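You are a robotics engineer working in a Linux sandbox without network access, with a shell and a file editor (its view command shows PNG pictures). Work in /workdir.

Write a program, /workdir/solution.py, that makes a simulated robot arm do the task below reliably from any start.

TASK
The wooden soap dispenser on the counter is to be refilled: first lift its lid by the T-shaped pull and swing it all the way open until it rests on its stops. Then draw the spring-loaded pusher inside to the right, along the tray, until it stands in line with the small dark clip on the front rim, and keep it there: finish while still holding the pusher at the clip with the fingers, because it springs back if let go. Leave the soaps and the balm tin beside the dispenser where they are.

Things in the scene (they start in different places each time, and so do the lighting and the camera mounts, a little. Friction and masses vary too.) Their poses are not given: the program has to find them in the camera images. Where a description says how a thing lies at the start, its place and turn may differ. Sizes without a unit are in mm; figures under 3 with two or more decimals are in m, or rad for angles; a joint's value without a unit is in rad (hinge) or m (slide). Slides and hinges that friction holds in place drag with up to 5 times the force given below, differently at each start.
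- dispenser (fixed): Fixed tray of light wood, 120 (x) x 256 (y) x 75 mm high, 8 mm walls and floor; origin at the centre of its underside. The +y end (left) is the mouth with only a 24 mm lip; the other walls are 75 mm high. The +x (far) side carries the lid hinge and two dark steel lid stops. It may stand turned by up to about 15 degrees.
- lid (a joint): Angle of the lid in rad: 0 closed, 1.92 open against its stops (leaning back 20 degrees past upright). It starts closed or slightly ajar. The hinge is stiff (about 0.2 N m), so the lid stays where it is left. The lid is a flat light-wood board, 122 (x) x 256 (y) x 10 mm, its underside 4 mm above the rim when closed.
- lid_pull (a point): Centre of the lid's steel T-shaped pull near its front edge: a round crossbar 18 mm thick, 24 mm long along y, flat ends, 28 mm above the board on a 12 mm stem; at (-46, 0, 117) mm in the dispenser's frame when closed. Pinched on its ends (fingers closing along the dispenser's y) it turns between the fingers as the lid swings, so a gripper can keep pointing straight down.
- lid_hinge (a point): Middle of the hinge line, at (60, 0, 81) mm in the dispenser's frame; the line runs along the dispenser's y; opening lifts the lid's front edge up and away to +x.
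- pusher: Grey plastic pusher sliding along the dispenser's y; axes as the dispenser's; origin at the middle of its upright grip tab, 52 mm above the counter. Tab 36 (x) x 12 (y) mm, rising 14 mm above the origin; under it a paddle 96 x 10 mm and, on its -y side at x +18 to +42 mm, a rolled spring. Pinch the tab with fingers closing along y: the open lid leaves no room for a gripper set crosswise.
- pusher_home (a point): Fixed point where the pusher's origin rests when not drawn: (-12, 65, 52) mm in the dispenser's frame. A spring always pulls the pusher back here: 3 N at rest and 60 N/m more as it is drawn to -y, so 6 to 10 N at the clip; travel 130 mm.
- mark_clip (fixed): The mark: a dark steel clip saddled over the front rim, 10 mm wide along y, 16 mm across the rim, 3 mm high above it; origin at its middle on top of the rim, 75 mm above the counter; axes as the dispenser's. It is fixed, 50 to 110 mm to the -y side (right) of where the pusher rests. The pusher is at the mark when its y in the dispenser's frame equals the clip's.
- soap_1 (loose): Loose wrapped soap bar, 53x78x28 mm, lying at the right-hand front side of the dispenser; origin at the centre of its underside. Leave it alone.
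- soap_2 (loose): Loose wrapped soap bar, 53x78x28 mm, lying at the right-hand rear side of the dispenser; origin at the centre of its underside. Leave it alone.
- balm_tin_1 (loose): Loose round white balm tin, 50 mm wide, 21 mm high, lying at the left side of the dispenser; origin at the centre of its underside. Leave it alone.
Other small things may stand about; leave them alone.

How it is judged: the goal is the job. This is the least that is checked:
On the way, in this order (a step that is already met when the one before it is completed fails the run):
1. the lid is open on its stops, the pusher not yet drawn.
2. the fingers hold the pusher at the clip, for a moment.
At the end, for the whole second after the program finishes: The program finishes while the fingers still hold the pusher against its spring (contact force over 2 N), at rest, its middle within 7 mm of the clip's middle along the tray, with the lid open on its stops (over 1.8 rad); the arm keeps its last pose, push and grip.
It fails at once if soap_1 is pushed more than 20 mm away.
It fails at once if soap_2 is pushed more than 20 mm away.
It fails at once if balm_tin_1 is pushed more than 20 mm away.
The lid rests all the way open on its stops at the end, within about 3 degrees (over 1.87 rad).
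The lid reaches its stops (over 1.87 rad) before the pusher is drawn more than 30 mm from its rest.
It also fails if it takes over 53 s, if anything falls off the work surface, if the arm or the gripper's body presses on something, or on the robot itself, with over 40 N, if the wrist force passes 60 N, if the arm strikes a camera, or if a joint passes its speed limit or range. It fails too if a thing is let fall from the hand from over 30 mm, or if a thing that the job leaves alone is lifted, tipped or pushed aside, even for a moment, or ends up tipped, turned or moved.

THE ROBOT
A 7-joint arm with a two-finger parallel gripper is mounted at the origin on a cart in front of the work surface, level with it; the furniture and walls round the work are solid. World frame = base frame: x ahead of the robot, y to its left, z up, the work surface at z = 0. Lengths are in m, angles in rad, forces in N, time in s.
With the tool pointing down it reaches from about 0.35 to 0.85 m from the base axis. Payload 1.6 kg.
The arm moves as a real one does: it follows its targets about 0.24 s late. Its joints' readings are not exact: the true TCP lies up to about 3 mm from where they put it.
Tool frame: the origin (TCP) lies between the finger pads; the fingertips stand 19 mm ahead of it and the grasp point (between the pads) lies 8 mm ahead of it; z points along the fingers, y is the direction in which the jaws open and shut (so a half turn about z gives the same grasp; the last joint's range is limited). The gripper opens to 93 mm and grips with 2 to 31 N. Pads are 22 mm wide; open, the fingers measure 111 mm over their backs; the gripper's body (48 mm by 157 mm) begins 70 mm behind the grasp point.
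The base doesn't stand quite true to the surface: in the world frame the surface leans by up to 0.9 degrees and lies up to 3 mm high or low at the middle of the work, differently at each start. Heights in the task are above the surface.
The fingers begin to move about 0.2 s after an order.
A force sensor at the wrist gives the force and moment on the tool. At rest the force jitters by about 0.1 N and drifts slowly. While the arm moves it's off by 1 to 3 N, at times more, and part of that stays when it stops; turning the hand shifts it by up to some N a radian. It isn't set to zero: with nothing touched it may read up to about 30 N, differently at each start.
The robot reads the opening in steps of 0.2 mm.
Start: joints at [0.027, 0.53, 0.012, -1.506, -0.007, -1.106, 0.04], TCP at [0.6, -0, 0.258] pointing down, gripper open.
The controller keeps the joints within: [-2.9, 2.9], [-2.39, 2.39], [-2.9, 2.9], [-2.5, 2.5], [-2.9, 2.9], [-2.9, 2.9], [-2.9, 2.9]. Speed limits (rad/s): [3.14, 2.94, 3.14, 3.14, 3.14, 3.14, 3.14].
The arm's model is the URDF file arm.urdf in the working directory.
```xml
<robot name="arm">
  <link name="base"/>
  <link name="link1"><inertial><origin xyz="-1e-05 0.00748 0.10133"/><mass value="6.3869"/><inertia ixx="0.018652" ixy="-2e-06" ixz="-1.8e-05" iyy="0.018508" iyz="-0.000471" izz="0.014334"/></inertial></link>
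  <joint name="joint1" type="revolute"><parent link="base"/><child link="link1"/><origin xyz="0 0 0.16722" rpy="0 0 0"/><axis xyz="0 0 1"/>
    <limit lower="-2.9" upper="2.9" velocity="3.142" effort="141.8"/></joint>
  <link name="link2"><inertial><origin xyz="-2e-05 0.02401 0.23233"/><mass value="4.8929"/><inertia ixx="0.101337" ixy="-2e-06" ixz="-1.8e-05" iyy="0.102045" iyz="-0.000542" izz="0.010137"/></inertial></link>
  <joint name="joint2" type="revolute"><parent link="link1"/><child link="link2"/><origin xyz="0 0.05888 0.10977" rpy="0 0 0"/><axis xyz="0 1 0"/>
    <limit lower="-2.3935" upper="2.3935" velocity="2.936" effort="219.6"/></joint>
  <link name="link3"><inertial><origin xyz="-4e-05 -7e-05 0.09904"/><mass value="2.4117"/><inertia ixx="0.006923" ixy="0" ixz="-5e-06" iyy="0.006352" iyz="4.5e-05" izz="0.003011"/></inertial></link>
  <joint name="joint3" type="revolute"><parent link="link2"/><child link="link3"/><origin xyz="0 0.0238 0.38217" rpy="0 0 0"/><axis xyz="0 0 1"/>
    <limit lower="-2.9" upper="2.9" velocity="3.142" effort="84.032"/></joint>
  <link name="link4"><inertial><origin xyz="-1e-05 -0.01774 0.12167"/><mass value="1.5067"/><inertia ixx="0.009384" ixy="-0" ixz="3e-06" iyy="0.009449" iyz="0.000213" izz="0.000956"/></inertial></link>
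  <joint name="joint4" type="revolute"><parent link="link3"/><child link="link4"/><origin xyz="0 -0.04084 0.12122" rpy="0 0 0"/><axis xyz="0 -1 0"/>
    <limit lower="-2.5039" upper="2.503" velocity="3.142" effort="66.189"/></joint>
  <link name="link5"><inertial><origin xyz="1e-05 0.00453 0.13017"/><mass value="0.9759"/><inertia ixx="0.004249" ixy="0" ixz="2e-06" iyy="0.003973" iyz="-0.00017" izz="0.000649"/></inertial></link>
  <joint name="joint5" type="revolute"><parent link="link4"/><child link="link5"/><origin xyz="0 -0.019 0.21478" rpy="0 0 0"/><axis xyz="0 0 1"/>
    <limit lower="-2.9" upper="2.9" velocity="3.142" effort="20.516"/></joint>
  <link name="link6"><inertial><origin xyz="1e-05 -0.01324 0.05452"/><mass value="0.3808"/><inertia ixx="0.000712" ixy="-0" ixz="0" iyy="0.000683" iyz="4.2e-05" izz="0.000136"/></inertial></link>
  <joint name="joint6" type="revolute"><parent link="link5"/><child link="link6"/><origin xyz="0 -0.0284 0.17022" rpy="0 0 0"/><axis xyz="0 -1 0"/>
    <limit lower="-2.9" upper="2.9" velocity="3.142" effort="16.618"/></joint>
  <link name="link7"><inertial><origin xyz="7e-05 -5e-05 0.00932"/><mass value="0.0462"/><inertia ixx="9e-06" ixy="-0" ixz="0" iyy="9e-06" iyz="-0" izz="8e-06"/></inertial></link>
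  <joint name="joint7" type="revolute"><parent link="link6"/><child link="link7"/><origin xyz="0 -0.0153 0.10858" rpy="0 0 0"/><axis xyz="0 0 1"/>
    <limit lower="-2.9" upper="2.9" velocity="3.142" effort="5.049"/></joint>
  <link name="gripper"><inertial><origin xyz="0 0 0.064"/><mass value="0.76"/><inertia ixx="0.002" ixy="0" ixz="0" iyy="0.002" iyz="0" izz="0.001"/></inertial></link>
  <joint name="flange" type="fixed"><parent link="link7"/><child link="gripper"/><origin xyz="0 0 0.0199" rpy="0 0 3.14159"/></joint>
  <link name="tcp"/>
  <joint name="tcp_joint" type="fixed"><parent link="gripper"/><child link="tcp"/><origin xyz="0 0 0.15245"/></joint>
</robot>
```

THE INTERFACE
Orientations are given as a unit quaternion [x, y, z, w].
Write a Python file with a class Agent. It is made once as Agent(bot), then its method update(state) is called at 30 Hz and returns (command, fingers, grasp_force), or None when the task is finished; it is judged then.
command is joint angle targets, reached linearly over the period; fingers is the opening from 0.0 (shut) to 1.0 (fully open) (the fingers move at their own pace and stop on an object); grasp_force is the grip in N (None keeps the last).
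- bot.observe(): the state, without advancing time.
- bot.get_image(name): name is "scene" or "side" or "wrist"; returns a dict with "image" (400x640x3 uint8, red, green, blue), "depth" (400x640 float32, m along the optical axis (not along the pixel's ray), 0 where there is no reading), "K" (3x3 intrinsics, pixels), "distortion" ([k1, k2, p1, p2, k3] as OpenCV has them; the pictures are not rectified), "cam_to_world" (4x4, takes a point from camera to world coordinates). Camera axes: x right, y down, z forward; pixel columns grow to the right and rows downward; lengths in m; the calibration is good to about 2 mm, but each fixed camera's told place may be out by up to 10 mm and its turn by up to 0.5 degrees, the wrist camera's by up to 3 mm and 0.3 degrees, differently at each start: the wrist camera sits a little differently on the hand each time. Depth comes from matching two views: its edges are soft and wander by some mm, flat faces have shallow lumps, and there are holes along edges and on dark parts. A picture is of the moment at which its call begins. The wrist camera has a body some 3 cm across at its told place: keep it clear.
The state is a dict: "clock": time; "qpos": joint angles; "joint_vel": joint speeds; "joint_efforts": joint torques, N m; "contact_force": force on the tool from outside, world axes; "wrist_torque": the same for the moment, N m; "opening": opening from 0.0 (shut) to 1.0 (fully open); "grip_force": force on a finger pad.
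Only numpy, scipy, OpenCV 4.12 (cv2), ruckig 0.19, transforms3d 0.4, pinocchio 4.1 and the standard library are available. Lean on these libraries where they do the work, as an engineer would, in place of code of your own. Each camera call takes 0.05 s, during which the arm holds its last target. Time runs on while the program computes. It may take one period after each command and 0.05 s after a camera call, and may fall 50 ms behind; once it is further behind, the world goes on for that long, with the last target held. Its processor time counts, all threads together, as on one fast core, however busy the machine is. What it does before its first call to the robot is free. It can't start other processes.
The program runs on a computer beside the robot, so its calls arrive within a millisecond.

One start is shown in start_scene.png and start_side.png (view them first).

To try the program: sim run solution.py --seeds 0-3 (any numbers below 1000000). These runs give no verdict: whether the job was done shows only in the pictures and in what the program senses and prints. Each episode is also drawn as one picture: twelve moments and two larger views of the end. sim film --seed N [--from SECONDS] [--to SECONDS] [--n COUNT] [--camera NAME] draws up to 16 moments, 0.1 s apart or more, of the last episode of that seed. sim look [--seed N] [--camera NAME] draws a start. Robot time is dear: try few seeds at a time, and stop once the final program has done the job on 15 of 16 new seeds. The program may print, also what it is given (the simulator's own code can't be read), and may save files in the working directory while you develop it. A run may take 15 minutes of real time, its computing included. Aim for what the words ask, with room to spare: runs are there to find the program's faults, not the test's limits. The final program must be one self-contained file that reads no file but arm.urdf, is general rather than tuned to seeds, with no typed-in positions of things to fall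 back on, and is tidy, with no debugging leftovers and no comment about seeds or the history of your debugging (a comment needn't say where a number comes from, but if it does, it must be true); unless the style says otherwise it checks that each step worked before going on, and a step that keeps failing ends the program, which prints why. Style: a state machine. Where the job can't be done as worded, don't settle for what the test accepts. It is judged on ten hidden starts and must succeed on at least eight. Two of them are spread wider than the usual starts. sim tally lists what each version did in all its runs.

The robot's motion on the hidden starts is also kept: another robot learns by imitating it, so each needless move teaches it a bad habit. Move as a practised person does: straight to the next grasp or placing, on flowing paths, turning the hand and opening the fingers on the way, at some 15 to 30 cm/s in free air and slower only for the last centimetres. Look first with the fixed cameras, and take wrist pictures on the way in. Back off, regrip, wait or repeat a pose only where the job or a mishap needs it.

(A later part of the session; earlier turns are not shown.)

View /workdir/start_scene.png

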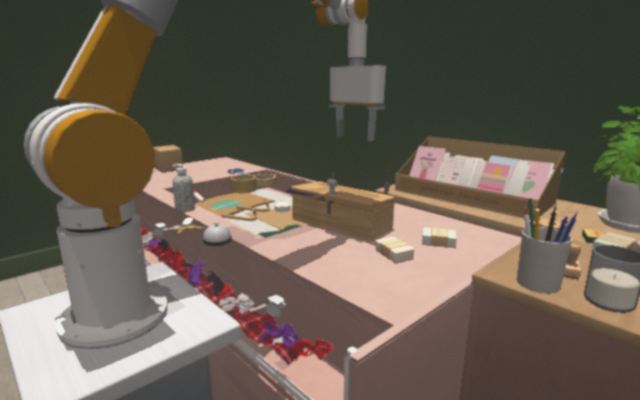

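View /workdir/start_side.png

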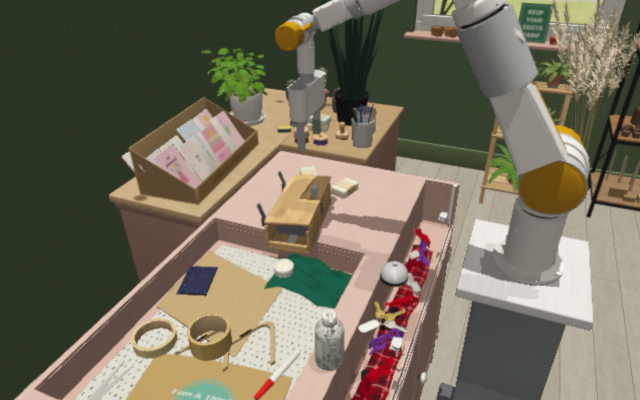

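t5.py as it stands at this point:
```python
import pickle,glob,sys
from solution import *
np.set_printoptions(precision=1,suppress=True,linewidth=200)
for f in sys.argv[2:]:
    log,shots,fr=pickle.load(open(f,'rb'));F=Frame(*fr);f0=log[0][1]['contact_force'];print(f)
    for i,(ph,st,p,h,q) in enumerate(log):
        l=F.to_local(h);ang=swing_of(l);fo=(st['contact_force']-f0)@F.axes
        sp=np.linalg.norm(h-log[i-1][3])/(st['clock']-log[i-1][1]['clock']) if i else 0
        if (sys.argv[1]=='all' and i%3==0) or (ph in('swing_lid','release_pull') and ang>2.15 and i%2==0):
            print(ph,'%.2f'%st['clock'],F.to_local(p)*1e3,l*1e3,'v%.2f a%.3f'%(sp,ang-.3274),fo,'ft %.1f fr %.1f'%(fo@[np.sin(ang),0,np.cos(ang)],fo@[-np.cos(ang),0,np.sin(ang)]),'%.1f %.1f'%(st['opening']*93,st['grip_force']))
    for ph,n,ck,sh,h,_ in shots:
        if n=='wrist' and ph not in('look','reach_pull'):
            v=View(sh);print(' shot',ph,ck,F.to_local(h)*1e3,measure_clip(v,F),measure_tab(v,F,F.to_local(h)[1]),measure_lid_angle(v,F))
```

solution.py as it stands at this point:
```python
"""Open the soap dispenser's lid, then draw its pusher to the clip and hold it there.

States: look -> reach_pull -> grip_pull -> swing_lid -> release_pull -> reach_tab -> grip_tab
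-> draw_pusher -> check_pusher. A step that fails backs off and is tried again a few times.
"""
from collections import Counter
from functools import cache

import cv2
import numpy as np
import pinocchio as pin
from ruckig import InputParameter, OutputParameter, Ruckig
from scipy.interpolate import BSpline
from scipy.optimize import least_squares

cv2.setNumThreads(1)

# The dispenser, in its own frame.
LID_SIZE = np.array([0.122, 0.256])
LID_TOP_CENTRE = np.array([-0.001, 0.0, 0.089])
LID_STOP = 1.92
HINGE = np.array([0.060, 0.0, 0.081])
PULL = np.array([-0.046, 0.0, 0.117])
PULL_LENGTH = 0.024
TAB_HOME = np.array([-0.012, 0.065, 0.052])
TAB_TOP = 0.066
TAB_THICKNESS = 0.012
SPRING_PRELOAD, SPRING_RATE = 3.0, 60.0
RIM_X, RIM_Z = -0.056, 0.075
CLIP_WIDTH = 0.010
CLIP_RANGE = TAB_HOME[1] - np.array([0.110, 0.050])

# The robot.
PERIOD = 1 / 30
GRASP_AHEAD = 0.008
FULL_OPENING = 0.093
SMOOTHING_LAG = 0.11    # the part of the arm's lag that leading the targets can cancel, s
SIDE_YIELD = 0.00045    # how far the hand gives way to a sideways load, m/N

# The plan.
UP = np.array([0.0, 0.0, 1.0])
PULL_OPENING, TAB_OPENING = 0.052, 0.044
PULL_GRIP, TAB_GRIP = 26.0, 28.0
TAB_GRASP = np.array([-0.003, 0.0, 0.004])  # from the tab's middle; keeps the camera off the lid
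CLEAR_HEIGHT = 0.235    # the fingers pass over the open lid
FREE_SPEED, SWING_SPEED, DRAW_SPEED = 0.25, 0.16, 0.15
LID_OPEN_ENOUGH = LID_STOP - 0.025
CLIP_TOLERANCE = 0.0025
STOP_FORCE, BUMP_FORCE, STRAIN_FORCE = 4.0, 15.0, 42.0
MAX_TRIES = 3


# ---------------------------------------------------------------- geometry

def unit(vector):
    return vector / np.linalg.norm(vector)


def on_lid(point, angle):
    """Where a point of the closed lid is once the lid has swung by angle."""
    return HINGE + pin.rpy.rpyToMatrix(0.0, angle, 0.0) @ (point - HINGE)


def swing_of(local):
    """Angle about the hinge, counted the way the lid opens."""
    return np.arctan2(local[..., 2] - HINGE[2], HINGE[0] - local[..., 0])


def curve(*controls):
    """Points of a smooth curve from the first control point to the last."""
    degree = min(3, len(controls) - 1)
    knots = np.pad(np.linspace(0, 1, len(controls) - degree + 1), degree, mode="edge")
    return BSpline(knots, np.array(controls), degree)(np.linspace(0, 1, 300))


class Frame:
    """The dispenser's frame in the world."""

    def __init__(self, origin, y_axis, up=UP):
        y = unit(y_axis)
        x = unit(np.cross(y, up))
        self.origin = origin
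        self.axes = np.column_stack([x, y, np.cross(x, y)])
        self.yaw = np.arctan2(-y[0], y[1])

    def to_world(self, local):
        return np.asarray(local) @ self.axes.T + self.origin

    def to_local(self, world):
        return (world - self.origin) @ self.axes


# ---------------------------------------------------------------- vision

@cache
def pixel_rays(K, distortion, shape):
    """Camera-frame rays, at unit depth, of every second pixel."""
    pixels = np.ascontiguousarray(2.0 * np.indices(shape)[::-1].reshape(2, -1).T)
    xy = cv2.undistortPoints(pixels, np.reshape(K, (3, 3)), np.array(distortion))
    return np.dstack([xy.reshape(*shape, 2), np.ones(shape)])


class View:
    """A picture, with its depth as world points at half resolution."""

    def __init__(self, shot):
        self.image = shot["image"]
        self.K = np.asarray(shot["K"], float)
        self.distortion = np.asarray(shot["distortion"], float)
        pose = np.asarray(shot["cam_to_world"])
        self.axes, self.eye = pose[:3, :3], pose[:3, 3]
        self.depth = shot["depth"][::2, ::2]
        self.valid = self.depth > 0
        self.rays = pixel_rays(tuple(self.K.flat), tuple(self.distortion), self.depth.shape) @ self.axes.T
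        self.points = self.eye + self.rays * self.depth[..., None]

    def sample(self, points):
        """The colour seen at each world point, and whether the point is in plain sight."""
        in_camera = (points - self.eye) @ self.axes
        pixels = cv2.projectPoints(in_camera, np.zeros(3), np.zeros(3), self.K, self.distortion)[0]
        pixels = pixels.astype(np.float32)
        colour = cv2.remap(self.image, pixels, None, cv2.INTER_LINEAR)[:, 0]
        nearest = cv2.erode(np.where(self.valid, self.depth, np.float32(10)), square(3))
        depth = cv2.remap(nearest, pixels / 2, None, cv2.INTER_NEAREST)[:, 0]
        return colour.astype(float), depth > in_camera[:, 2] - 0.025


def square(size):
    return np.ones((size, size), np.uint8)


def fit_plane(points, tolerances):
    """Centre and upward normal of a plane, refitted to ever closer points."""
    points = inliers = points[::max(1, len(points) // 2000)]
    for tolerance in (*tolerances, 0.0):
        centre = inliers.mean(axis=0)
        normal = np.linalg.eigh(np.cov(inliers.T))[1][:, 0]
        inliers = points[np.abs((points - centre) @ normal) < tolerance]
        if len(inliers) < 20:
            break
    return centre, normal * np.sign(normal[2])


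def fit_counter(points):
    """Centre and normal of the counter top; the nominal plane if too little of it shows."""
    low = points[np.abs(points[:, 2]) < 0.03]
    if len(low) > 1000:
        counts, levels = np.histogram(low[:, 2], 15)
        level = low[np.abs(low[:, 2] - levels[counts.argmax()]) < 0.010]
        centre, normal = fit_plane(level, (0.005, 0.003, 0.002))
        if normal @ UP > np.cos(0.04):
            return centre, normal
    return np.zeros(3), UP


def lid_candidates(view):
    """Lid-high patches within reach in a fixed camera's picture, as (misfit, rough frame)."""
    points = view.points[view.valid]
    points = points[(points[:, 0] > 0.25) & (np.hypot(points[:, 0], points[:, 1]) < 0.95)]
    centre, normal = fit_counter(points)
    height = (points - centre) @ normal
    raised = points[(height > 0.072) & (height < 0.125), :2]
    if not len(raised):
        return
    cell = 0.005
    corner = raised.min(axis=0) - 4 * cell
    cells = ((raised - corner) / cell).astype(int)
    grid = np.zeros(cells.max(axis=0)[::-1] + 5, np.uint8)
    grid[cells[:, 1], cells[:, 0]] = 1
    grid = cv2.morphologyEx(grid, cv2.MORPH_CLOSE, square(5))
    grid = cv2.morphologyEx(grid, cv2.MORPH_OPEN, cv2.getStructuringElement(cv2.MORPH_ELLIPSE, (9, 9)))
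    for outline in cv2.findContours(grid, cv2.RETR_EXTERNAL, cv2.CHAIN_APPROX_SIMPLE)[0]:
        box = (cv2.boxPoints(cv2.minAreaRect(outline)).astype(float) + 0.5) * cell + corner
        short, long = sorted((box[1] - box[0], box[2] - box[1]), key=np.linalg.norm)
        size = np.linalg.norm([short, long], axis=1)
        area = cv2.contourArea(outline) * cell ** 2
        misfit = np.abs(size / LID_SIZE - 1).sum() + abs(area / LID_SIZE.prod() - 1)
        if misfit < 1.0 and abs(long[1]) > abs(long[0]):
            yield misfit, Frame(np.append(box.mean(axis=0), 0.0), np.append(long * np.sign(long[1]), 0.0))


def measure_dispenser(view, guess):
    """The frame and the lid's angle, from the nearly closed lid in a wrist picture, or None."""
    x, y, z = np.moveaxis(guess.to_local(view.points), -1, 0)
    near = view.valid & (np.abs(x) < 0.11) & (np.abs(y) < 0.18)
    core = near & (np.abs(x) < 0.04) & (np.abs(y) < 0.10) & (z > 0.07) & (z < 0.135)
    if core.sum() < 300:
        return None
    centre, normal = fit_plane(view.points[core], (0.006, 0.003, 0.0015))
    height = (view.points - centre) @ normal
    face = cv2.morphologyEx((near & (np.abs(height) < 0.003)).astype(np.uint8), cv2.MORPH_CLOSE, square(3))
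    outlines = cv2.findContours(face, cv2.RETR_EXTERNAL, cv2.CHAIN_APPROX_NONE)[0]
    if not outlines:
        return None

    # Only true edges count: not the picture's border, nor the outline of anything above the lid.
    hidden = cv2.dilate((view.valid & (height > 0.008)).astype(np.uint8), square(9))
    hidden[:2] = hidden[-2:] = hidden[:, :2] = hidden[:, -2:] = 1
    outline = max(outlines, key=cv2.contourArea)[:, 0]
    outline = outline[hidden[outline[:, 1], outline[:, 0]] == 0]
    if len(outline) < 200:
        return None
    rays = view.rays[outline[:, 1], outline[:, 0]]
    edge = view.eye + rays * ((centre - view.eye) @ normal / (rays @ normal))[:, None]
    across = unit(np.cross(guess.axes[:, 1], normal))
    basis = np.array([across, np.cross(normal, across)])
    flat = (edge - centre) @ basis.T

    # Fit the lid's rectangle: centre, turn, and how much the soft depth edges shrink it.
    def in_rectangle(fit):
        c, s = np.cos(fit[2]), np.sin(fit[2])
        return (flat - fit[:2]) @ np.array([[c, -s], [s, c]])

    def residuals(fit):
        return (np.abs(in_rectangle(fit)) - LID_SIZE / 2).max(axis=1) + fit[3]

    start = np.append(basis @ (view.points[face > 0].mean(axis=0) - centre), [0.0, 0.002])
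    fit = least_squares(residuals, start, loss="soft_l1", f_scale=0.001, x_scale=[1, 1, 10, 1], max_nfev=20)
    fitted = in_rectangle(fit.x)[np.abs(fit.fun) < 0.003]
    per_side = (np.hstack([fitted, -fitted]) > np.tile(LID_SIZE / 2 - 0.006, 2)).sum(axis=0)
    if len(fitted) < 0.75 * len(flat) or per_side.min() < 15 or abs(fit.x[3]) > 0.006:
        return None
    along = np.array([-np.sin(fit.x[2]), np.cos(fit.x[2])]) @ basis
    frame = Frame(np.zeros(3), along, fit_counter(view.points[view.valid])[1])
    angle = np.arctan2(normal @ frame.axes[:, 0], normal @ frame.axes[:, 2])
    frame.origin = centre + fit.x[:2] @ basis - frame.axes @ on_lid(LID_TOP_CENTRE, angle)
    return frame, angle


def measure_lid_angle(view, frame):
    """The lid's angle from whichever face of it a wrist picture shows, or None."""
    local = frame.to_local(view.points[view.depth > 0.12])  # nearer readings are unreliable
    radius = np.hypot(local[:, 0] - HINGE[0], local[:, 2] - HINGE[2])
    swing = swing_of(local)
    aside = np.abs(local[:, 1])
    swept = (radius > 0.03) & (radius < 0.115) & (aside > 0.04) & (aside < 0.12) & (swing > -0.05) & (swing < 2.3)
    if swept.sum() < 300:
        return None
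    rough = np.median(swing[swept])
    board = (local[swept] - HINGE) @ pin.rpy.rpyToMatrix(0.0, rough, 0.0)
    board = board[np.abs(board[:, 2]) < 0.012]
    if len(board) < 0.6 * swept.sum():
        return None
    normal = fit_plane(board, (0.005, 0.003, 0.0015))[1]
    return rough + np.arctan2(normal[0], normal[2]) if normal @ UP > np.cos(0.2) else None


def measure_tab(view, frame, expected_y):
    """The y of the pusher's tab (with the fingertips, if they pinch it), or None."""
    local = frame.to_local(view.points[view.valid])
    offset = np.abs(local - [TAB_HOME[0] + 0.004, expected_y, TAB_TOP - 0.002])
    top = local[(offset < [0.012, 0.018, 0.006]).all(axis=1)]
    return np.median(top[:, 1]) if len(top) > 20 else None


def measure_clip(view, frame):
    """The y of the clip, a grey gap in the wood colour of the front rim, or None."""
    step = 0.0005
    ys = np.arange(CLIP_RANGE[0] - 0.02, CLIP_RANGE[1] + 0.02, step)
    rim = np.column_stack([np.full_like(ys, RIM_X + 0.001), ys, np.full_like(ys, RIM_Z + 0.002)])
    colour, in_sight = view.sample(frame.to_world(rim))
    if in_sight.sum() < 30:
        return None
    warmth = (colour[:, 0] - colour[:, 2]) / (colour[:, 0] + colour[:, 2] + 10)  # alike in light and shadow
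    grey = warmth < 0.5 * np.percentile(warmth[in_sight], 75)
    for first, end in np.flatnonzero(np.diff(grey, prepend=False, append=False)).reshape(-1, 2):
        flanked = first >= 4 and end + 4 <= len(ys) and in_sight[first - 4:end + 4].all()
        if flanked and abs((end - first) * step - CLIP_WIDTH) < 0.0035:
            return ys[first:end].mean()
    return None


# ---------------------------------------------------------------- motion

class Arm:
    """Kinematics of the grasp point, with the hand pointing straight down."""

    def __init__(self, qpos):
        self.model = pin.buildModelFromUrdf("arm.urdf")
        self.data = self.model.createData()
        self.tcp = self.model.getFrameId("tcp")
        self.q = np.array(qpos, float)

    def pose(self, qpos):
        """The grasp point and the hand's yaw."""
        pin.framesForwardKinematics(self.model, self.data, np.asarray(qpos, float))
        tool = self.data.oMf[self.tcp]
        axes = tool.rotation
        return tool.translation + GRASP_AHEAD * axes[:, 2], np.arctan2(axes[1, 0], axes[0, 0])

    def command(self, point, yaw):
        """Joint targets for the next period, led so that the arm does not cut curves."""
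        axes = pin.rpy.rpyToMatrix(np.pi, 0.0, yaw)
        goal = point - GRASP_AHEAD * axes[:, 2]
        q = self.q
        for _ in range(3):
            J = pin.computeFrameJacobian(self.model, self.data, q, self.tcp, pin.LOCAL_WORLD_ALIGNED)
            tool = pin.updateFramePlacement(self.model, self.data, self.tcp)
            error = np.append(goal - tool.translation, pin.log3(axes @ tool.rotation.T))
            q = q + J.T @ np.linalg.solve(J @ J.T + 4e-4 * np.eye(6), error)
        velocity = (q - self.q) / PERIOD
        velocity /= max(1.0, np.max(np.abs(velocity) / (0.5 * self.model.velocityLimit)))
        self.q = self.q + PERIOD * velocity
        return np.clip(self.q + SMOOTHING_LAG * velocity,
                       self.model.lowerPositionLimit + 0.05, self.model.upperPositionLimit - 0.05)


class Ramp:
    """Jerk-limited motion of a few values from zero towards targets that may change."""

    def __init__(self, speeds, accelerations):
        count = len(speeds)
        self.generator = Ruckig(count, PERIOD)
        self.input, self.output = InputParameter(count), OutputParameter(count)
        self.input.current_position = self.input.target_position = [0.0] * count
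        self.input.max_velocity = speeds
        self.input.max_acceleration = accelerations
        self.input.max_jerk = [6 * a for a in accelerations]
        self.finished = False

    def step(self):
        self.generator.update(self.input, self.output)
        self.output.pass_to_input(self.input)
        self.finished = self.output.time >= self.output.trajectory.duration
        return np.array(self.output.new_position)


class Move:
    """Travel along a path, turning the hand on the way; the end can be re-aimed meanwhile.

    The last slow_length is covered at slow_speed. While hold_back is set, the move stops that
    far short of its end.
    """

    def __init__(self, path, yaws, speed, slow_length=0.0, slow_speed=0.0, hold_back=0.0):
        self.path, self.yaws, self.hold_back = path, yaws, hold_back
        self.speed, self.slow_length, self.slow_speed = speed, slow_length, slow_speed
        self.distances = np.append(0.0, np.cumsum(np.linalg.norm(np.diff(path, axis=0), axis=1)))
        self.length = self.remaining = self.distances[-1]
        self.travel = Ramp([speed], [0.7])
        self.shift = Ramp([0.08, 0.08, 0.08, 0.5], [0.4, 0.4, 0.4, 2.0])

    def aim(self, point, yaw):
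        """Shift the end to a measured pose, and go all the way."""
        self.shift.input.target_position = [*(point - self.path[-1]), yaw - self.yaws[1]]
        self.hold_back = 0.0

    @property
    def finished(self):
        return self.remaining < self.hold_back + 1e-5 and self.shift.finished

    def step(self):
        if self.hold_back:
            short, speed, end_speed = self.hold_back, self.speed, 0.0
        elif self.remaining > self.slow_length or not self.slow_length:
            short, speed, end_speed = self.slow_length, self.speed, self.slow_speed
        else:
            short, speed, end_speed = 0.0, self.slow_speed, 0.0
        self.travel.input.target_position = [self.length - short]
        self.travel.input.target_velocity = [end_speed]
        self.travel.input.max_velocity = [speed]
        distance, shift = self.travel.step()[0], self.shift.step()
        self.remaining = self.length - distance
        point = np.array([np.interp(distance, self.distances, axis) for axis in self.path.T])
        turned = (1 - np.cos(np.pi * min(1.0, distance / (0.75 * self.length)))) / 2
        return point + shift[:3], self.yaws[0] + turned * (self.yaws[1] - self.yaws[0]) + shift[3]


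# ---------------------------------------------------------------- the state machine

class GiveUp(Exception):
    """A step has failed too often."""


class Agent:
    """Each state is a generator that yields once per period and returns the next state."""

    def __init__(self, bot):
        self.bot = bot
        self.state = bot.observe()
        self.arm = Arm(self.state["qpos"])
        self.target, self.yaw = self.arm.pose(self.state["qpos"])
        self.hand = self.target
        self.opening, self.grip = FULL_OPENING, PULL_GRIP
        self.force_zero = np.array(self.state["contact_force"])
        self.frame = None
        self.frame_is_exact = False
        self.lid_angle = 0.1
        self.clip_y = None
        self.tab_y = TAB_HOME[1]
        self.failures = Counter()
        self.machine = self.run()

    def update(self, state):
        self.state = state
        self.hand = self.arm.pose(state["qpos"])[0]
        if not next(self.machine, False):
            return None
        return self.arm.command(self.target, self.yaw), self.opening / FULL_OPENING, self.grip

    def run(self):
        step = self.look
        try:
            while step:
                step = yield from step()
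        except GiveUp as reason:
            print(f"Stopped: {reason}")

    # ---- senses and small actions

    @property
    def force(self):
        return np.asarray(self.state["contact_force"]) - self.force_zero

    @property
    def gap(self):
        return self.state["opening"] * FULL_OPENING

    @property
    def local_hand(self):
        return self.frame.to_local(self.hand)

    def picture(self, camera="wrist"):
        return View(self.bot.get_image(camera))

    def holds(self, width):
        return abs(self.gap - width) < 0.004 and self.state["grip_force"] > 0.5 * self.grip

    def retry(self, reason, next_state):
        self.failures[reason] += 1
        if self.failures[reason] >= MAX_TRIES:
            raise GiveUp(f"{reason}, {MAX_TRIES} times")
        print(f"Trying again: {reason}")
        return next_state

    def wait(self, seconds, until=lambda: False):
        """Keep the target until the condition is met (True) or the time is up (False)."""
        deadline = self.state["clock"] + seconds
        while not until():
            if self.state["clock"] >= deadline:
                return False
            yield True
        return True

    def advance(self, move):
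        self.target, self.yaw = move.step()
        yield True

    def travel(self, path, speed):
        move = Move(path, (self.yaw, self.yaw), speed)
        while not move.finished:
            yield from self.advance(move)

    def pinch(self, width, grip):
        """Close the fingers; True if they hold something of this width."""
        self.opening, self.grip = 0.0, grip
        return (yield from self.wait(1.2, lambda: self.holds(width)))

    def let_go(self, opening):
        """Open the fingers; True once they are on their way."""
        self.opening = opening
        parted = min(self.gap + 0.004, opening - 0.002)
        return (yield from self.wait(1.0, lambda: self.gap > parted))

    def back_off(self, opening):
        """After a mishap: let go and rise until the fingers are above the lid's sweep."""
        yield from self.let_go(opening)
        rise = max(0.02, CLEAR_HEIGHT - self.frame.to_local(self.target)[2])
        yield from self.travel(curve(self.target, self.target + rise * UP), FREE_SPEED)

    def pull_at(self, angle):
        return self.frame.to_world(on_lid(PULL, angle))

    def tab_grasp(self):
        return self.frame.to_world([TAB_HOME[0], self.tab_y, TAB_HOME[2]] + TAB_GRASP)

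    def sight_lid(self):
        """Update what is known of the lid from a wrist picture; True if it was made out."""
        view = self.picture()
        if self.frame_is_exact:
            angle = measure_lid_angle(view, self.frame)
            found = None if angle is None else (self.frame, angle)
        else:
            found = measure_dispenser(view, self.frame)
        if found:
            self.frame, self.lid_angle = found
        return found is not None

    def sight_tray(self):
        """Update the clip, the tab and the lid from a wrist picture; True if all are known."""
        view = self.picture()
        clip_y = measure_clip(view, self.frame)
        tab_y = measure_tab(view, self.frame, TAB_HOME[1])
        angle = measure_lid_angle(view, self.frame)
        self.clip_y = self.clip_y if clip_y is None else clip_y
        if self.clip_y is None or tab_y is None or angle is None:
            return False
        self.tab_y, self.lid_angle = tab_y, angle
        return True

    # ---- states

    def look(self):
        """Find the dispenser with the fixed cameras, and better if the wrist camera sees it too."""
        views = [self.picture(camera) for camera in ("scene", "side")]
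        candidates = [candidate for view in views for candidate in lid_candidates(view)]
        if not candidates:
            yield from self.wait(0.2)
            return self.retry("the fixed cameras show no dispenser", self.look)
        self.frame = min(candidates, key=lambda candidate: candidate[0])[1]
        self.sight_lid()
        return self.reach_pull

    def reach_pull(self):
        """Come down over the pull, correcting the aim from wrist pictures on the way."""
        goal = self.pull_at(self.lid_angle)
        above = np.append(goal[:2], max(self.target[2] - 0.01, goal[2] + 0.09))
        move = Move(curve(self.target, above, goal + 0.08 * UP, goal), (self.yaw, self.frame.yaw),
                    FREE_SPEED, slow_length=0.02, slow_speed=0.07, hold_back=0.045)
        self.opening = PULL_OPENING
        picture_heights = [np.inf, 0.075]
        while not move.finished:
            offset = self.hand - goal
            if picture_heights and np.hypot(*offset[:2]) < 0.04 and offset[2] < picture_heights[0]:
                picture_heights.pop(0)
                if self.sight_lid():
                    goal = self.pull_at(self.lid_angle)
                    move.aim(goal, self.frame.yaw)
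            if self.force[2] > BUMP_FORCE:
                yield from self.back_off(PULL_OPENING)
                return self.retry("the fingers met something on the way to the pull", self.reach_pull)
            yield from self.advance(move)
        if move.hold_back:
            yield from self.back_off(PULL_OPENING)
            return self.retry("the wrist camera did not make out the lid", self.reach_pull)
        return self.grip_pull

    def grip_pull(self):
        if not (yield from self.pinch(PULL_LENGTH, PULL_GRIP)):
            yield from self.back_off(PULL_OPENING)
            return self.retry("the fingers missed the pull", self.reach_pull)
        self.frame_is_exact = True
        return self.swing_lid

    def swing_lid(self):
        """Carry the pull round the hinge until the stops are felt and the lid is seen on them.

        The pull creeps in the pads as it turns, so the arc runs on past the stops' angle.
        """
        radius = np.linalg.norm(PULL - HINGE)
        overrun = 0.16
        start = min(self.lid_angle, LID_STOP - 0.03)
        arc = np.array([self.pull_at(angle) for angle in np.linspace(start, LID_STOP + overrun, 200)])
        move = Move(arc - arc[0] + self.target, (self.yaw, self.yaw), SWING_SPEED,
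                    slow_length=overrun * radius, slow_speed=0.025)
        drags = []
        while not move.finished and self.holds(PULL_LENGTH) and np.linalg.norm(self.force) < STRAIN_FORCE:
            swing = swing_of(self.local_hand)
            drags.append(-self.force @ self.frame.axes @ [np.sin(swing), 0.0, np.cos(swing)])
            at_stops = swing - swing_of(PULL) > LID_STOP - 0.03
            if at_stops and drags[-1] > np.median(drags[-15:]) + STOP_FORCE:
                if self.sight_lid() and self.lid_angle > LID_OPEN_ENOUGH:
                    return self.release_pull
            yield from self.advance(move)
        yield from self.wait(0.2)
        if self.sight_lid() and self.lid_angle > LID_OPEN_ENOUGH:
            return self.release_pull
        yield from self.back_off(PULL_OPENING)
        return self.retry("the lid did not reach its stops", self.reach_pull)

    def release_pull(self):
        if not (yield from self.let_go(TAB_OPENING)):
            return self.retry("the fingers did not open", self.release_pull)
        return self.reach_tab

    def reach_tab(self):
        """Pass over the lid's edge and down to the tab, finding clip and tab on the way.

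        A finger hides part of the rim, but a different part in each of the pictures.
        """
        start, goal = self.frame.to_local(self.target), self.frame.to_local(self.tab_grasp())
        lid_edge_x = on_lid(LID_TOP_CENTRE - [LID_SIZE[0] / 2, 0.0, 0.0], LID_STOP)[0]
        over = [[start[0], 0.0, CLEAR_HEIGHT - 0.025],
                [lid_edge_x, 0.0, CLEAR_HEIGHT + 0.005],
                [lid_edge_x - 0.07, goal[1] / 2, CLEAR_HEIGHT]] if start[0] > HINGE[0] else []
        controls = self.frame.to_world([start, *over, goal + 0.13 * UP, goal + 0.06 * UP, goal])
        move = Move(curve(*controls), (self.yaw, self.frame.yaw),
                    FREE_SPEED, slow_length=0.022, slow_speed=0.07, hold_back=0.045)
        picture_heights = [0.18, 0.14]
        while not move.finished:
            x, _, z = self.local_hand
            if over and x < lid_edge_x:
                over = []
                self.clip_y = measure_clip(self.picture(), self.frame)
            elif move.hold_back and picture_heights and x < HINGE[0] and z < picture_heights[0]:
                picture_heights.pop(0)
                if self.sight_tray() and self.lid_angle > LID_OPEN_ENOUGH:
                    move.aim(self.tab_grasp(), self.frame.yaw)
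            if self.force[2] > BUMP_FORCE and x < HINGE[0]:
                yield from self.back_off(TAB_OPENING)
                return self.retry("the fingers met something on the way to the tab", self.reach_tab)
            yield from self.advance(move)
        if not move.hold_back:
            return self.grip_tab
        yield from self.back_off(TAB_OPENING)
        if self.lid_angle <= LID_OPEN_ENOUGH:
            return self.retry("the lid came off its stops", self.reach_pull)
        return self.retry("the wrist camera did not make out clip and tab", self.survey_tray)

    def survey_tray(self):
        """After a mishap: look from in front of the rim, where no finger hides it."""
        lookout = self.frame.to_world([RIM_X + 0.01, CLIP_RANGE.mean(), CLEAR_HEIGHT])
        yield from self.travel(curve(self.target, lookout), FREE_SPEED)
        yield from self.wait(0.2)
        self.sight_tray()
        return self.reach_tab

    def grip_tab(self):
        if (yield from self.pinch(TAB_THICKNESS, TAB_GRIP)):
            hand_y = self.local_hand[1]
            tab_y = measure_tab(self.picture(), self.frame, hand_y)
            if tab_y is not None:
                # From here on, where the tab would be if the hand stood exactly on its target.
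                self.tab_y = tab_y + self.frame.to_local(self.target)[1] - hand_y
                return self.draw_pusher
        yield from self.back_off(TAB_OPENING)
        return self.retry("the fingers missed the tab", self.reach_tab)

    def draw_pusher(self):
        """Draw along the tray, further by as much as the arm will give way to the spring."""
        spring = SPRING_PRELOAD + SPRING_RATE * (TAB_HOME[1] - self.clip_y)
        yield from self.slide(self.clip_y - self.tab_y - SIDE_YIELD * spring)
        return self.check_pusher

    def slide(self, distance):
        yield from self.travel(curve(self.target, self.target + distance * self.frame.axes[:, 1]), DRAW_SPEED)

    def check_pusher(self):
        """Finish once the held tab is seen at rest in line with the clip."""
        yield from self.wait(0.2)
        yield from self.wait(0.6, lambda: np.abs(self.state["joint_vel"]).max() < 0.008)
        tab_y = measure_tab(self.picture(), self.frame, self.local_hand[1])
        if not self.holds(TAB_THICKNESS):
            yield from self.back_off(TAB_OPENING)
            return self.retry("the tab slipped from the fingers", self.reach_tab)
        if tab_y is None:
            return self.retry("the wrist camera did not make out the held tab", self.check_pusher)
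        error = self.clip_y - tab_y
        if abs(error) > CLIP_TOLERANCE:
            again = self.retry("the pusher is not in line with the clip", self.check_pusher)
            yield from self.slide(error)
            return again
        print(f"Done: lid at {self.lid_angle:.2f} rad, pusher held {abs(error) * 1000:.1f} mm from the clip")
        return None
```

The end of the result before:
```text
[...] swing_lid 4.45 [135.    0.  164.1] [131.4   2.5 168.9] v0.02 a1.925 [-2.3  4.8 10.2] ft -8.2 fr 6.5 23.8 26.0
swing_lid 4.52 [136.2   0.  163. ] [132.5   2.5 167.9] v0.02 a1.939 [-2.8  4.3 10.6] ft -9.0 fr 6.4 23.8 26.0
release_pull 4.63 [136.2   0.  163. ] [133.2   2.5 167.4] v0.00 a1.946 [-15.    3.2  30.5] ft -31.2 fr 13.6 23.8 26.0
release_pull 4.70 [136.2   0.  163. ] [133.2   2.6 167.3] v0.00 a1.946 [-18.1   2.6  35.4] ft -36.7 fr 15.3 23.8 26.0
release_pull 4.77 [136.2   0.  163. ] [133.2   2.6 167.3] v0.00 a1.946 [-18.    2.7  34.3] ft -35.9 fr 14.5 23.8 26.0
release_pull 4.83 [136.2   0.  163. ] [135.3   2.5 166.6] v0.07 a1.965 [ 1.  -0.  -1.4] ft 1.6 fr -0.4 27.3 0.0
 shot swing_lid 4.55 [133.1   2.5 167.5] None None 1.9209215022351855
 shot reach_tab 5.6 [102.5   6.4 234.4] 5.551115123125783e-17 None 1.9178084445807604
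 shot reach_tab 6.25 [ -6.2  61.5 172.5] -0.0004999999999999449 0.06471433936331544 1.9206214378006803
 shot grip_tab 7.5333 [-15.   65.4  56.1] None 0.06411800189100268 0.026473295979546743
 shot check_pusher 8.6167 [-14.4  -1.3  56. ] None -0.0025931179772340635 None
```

```bash
cd /workdir; python3 - <<'E'
s=open('solution.py').read()
a=s.index('    def swing_lid(self):');b=s.index('    def release_pull')
s=s[:a]+'''    def swing_lid(self):
        """Carry the pull round the hinge until the stops are felt as a rise above the hinge's drag.

        The pull creeps in the pads as it turns, so the arc runs on past the stops' angle.
        """
        overrun = 0.16
        near_stops = LID_STOP - 0.03
        angles = np.linspace(min(self.lid_angle, near_stops), LID_STOP + overrun, 200)
        arc = np.array([self.pull_at(angle) for angle in angles])
        move = Move(arc - arc[0] + self.target, (self.yaw, self.yaw), SWING_SPEED,
                    slow_length=overrun * np.linalg.norm(PULL - HINGE), slow_speed=0.02)
        while not move.finished and self.holds(PULL_LENGTH) and np.linalg.norm(self.force) < STRAIN_FORCE:
            swing = swing_of(self.local_hand)
            resistance = -self.force @ self.frame.axes @ [np.sin(swing), 0.0, np.cos(swing)]
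            if swing - swing_of(PULL) < near_stops:
                self.hinge_drag.append(resistance)
            elif resistance > np.median(self.hinge_drag) + STOP_FORCE:
                break
            yield from self.advance(move)
        yield from self.ease_off()
        return self.check_lid

    def check_lid(self):
        seen = self.sight_lid()
        if seen and self.lid_angle > LID_OPEN_ENOUGH:
            return self.release_pull
        if seen and self.holds(PULL_LENGTH):
            return self.retry("the lid stopped short of its stops", self.swing_lid)
        yield from self.back_off(PULL_OPENING)
        return self.retry("the pull was lost or the lid not seen", self.reach_pull)

'''+s[b:]
s=s.replace('''    def pinch(self''','''    def ease_off(self):
        """Stop pushing: make the place where the hand is its target."""
        self.arm.restart(self.state["qpos"])
        self.target = self.hand
        yield True

    def pinch(self''')
s=s.replace('''        self.q = np.array(qpos, float)

''','''        self.restart(qpos)

    def restart(self, qpos):
        """Let the next command start from these joint angles."""
        self.q = np.array(qpos, float)

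''')
s=s.replace("import Counter","import Counter, deque").replace("        self.clip_y = None\n","        self.hinge_drag = deque([0.0], maxlen=15)\n        self.clip_y = None\n")
s=s.replace("SIDE_YIELD = 0.00045","SIDE_YIELD = 0.00025").replace("CLIP_TOLERANCE = 0.0025","CLIP_TOLERANCE = 0.003")
s=s.replace("swing_lid -> release_pull -> reach_tab -> grip_tab\n-> draw","swing_lid -> check_lid -> release_pull -> reach_tab\n-> grip_tab -> draw")
s=s.replace(" A step that fails backs off and is tried again a few times.","\nA step that fails is tried again; one that keeps failing ends the program, which says why.")
open('solution.py','w').write(s)
E
sed -i "s/'swing_lid','release_pull'/'swing_lid','check_lid','release_pull'/; s/ang>2.15 and i%2==0/ang>2.24/" t5.py
cat solution.py tail.py > dev.py; mv data/run* data/old; sim run dev.py --seeds 5-7; fs=(data/run*); python3 t5.py s ${fs[@]}
```

```text
seed 5: ran (9.63 s)
  peaks (forces smoothed over 0.04 s; joint_speed as a share of its limit): {'wrist_N': 19.87, 'joint_speed': 0.22}
  printed:
    Done: lid at 1.92 rad, pusher held 0.2 mm from the clip
    /workdir/data/run_1799219666.25.pkl [ 0.592  0.035 -0.004] -6.6 clip -0.021499999999999964 lid 1.9195054470184572
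seed 6: ran (9.57 s)
  peaks (forces smoothed over 0.04 s; joint_speed as a share of its limit): {'wrist_N': 21.72, 'joint_speed': 0.22}
  printed:
    Done: lid at 1.92 rad, pusher held 0.7 mm from the clip
    /workdir/data/run_1799219663.55.pkl [0.586 0.062 0.002] -4.0 clip -0.006999999999999951 lid 1.9201447496704207
seed 7: ran (10.0 s)
  peaks (forces smoothed over 0.04 s; joint_speed as a share of its limit): {'wrist_N': 19.71, 'joint_speed': 0.23}
  printed:
    Done: lid at 1.92 rad, pusher held 0.7 mm from the clip
    /workdir/data/run_1799219667.16.pkl [0.63  0.207 0.004] -8.1 clip 0.007750000000000062 lid 1.9206061161587917
seed 5 drawn, picture: /workdir/pics/film_16_5.png
seed 6 drawn, picture: /workdir/pics/film_16_6.png
seed 7 drawn, picture: /workdir/pics/film_16_7.png
3 run
data/run_1799219663.55.pkl
swing_lid 3.78 [133.    0.  165.9] [130.3   2.4 169.6] v0.01 a1.914 [-2.6  5.2  8.4] ft -7.2 fr 4.9 23.8 26.0
swing_lid 3.82 [133.5   0.  165.5] [130.6   2.4 169.3] v0.01 a1.918 [-2.6  4.7  8.1] ft -7.1 fr 4.7 23.8 26.0
swing_lid 3.85 [134.   0. 165.] [131.    2.5 169. ] v0.01 a1.922 [-2.9  5.1  7.5] ft -6.9 fr 4.0 23.8 26.0
swing_lid 3.88 [134.5   0.  164.6] [131.4   2.4 168.7] v0.02 a1.927 [-2.8  5.   7.6] ft -7.0 fr 4.1 23.8 26.0
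swing_lid 3.92 [135.    0.  164.1] [131.9   2.4 168.3] v0.02 a1.932 [-2.6  5.3  7.4] ft -6.7 fr 4.0 23.8 26.0
swing_lid 3.95 [135.5   0.  163.7] [132.4   2.5 167.9] v0.02 a1.938 [-2.3  5.2  7.4] ft -6.5 fr 4.2 23.8 26.0
swing_lid 3.98 [135.9   0.  163.2] [132.9   2.4 167.5] v0.02 a1.944 [-2.6  5.2  7.3] ft -6.7 fr 3.9 23.8 26.0
swing_lid 4.02 [133.2   2.4 167.3] [133.2   2.4 167.3] v0.01 a1.947 [-6.4  5.3 14.7] ft -14.4 fr 7.1 23.8 26.0
release_pull 4.05 [133.2   2.4 167.3] [133.2   2.5 167.3] v0.00 a1.947 [-9.3  5.2 16.4] ft -17.7 fr 6.5 23.8 26.0
release_pull 4.13 [133.2   2.4 167.3] [133.2   2.5 167.2] v0.00 a1.947 [-10.9   4.2  16.9] ft -19.2 fr 5.8 23.8 26.0
release_pull 4.17 [133.2   2.4 167.3] [133.2   2.4 167.3] v0.00 a1.947 [-9.6  3.2 12.7] ft -15.5 fr 3.5 23.8 26.0
release_pull 4.20 [133.2   2.4 167.3] [133.2   2.5 167.3] v0.00 a1.947 [-7.1  2.4 10. ] ft -11.9 fr 3.1 23.8 26.0
release_pull 4.23 [133.2   2.4 167.3] [133.2   2.5 167.3] v0.00 a1.947 [-5.8  2.5  8.5] ft -10.0 fr 2.7 23.8 26.0
release_pull 4.27 [133.2   2.4 167.3] [133.2   2.5 167.3] v0.00 a1.946 [-4.7  2.6  6.5] ft -7.8 fr 1.9 23.8 26.0
release_pull 4.30 [133.2   2.4 167.3] [133.2   2.5 167.3] v0.00 a1.946 [-3.6  2.6  4.6] ft -5.8 fr 1.2 23.8 26.0
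release_pull 4.33 [133.2   2.4 167.3] [133.7   2.1 167.3] v0.02 a1.950 [ 0.4 -0.4  0.2] ft 0.2 fr 0.5 27.3 0.0
 shot check_lid 4.05 [133.2   2.5 167.3] None None 1.9198445133256048
 shot reach_tab 5.0667 [103.7   5.5 233.2] -0.00599999999999995 None 1.9202859078439007
 shot reach_tab 5.7167 [ -5.7  60.9 176.1] -0.006999999999999951 0.06477745560160521 1.9201447496704205
 shot grip_tab 7.0 [-15.   65.2  56. ] None 0.06365702428354522 0.15328908064369928
 shot check_pusher 8.1167 [-14.6  -5.6  56. ] None -0.00770009586076249 None
data/run_1799219666.25.pkl
swing_lid 3.78 [133.3   0.  165.6] [129.5   2.6 168.6] v0.01 a1.914 [-3.6  4.5  5.4] ft -6.2 fr 2.0 23.8 26.0
swing_lid 3.82 [133.8   0.  165.2] [129.8   2.6 168.3] v0.01 a1.918 [-3.9  4.4  4.9] ft -6.1 fr 1.4 23.8 26.0
swing_lid 3.85 [134.3   0.  164.7] [130.2   2.6 168. ] v0.02 a1.923 [-3.9  4.   4.8] ft -6.1 fr 1.3 23.8 26.0
swing_lid 3.88 [134.8   0.  164.3] [130.7   2.6 167.6] v0.02 a1.928 [-3.7  4.5  5. ] ft -6.0 fr 1.5 23.8 26.0
swing_lid 3.92 [135.3   0.  163.8] [131.2   2.6 167.2] v0.02 a1.934 [-3.9  4.4  4.8] ft -6.1 fr 1.2 23.8 26.0
swing_lid 3.95 [135.8  -0.  163.4] [131.7   2.6 166.8] v0.02 a1.940 [-4.2  4.6  5.4] ft -6.7 fr 1.5 23.8 26.0
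swing_lid 3.98 [132.2   2.6 166.4] [132.2   2.6 166.4] v0.02 a1.945 [-5.9  5.1 11.7] ft -12.1 fr 5.2 23.8 26.0
release_pull 4.02 [132.2   2.6 166.4] [132.2   2.6 166.3] v0.00 a1.946 [-8.4  5.4 16.3] ft -16.9 fr 7.0 23.8 26.0
release_pull 4.10 [132.2   2.6 166.4] [132.2   2.7 166.3] v0.00 a1.946 [-11.6   3.9  15.3] ft -18.8 fr 4.2 23.8 26.0
release_pull 4.13 [132.2   2.6 166.4] [132.2   2.6 166.4] v0.00 a1.946 [-10.6   3.2  12.3] ft -16.0 fr 2.6 23.8 26.0
release_pull 4.17 [132.2   2.6 166.4] [132.2   2.7 166.4] v0.00 a1.945 [-7.5  2.3  9.1] ft -11.6 fr 2.1 23.8 26.0
release_pull 4.20 [132.2   2.6 166.4] [132.2   2.7 166.4] v0.00 a1.945 [-5.   2.   5.1] ft -7.1 fr 0.7 23.8 26.1
release_pull 4.23 [132.2   2.6 166.4] [132.2   2.7 166.5] v0.00 a1.945 [-3.3  2.   3. ] ft -4.4 fr 0.1 23.8 26.1
release_pull 4.27 [132.2   2.6 166.4] [132.2   2.6 166.5] v0.00 a1.944 [-2.2  2.1  1.6] ft -2.7 fr -0.2 23.8 26.1
release_pull 4.30 [132.2   2.6 166.4] [132.7   2.3 166.5] v0.02 a1.948 [-0.2 -0.6  0.5] ft -0.5 fr 0.3 27.3 0.0
 shot check_lid 4.0167 [132.2   2.6 166.3] None None 1.9211386065315053
 shot reach_tab 5.0333 [104.    5.4 233.1] -0.020499999999999963 None 1.9206998307087468
 shot reach_tab 5.6833 [ -5.5  60.9 176.3] -0.021499999999999964 0.06528707233330379 1.9195054470184572
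 shot grip_tab 6.9667 [-15.   65.6  56. ] None 0.06434809798385435 0.07988246712475106
 shot check_pusher 8.1833 [-14.3 -19.9  55.9] None -0.021306499950309865 None
data/run_1799219667.16.pkl
swing_lid 4.42 [133.6   0.  165.3] [130.6   0.3 170.1] v0.01 a1.913 [-2.1 -1.7  4.5] ft -4.4 fr 2.2 23.8 26.0
swing_lid 4.45 [134.1   0.  164.9] [131.1   0.3 169.7] v0.02 a1.919 [-2.1 -0.9  3.9] ft -4.1 fr 1.7 23.8 26.0
swing_lid 4.48 [134.6   0.  164.5] [131.7   0.3 169.2] v0.02 a1.926 [-1.9 -1.1  4.3] ft -4.1 fr 2.1 23.8 26.0
swing_lid 4.52 [135.1   0.  164. ] [132.3   0.3 168.7] v0.02 a1.933 [-2.1 -1.3  5.1] ft -4.9 fr 2.6 23.8 26.0
swing_lid 4.55 [132.7   0.3 168.4] [132.7   0.3 168.4] v0.01 a1.937 [-7.1 -0.8 14. ] ft -14.5 fr 6.2 23.8 26.0
release_pull 4.58 [132.7   0.3 168.4] [132.7   0.4 168.3] v0.00 a1.938 [-9.6 -1.9 15.2] ft -17.0 fr 5.5 23.8 26.0
release_pull 4.67 [132.7   0.3 168.4] [132.7   0.3 168.4] v0.00 a1.938 [-10.9  -2.8  15.4] ft -18.3 fr 4.8 23.8 26.1
release_pull 4.70 [132.7   0.3 168.4] [132.7   0.4 168.4] v0.00 a1.938 [-10.1  -2.6  12.7] ft -15.8 fr 3.3 23.8 26.0
release_pull 4.73 [132.7   0.3 168.4] [132.7   0.3 168.4] v0.00 a1.937 [-8.2 -1.9  9.4] ft -12.3 fr 2.0 23.8 26.0
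release_pull 4.77 [132.7   0.3 168.4] [132.7   0.3 168.4] v0.00 a1.937 [-6.9 -1.6  7.6] ft -10.2 fr 1.4 23.8 26.0
release_pull 4.80 [132.7   0.3 168.4] [132.7   0.4 168.5] v0.00 a1.937 [-5.7 -1.8  6.3] ft -8.4 fr 1.2 23.8 26.0
release_pull 4.83 [132.7   0.3 168.4] [132.6   0.3 168.4] v0.00 a1.937 [-4.5 -1.8  4.7] ft -6.5 fr 0.8 23.8 26.0
release_pull 4.87 [132.7   0.3 168.4] [133.3   0.6 168.4] v0.02 a1.942 [-0.4 -0.4 -0.7] ft 0.1 fr -0.8 27.3 0.0
 shot check_lid 4.5833 [132.7   0.4 168.3] None None 1.919634053088784
 shot reach_tab 5.6 [102.4   6.5 233.5] 0.007750000000000062 None 1.9213013603435338
 shot reach_tab 6.25 [ -6.7  62.1 175.2] 0.007750000000000062 0.0648274697861594 1.9206061161587915
 shot grip_tab 7.5333 [-15.   65.1  55.9] None 0.06548053295075532 0.1927251531921531
 shot check_pusher 8.55 [-14.9   8.1  55.9] None 0.008407122383716098 None
```

View /workdir/pics/film_16_7.png

```bash
cd /workdir; cat > t6.py <<'E'
import pickle,sys
from solution import *
rows=[]
for f in sys.argv[1:]:
    log,shots,fr=pickle.load(open(f,'rb'));F=Frame(*fr)
    a=[s for s in shots if s[0]=='check_lid'][-1][3]['image'][230:400,230:410]
    b=[s for s in shots if s[0]=='check_pusher'][-1][3]['image'][230:400,230:410]
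    r=[a,b]
    for s in shots[-2:]:
        v=View(s[3]);p=(log[-1][3]-v.eye)@v.axes;u=(v.K@p/p[2])[:2].astype(int)
        r.append(cv2.resize(v.image[u[1]-40:u[1]+28,u[0]-36:u[0]+36],(180,170),interpolation=cv2.INTER_CUBIC))
    rows.append(cv2.resize(np.hstack(r),None,fx=2,fy=2,interpolation=cv2.INTER_CUBIC))
cv2.imwrite('pics/e.png',(255*(np.vstack(rows)[...,::-1]/255)**.7).astype(np.uint8))
E
python3 t6.py data/run* data/old/run_17992195[45]*
```

View /workdir/pics/e.png

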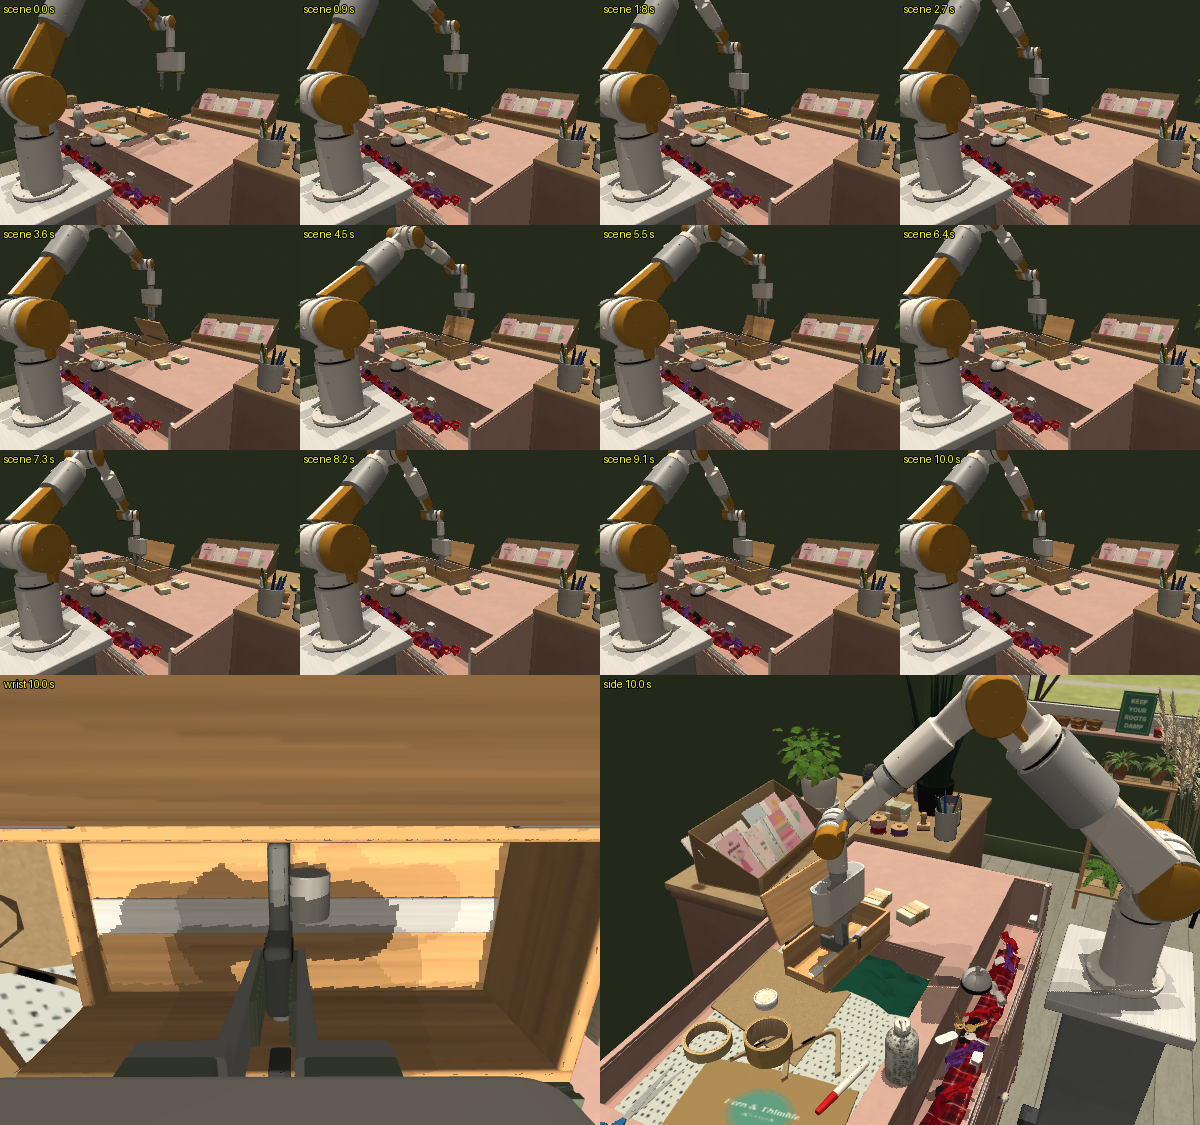

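```text
Traceback (most recent call last):
  File "/workdir/t6.py", line 6, in <module>
    a=[s for s in shots if s[0]=='check_lid'][-1][3]['image'][230:400,230:410]
      ~~~~~~~~~~~~~~~~~~~~~~~~~~~~~~~~~~~~~~~^^^^
IndexError: list index out of range
```

```text
The path /workdir/pics/e.png does not exist. Please provide a valid path.
```

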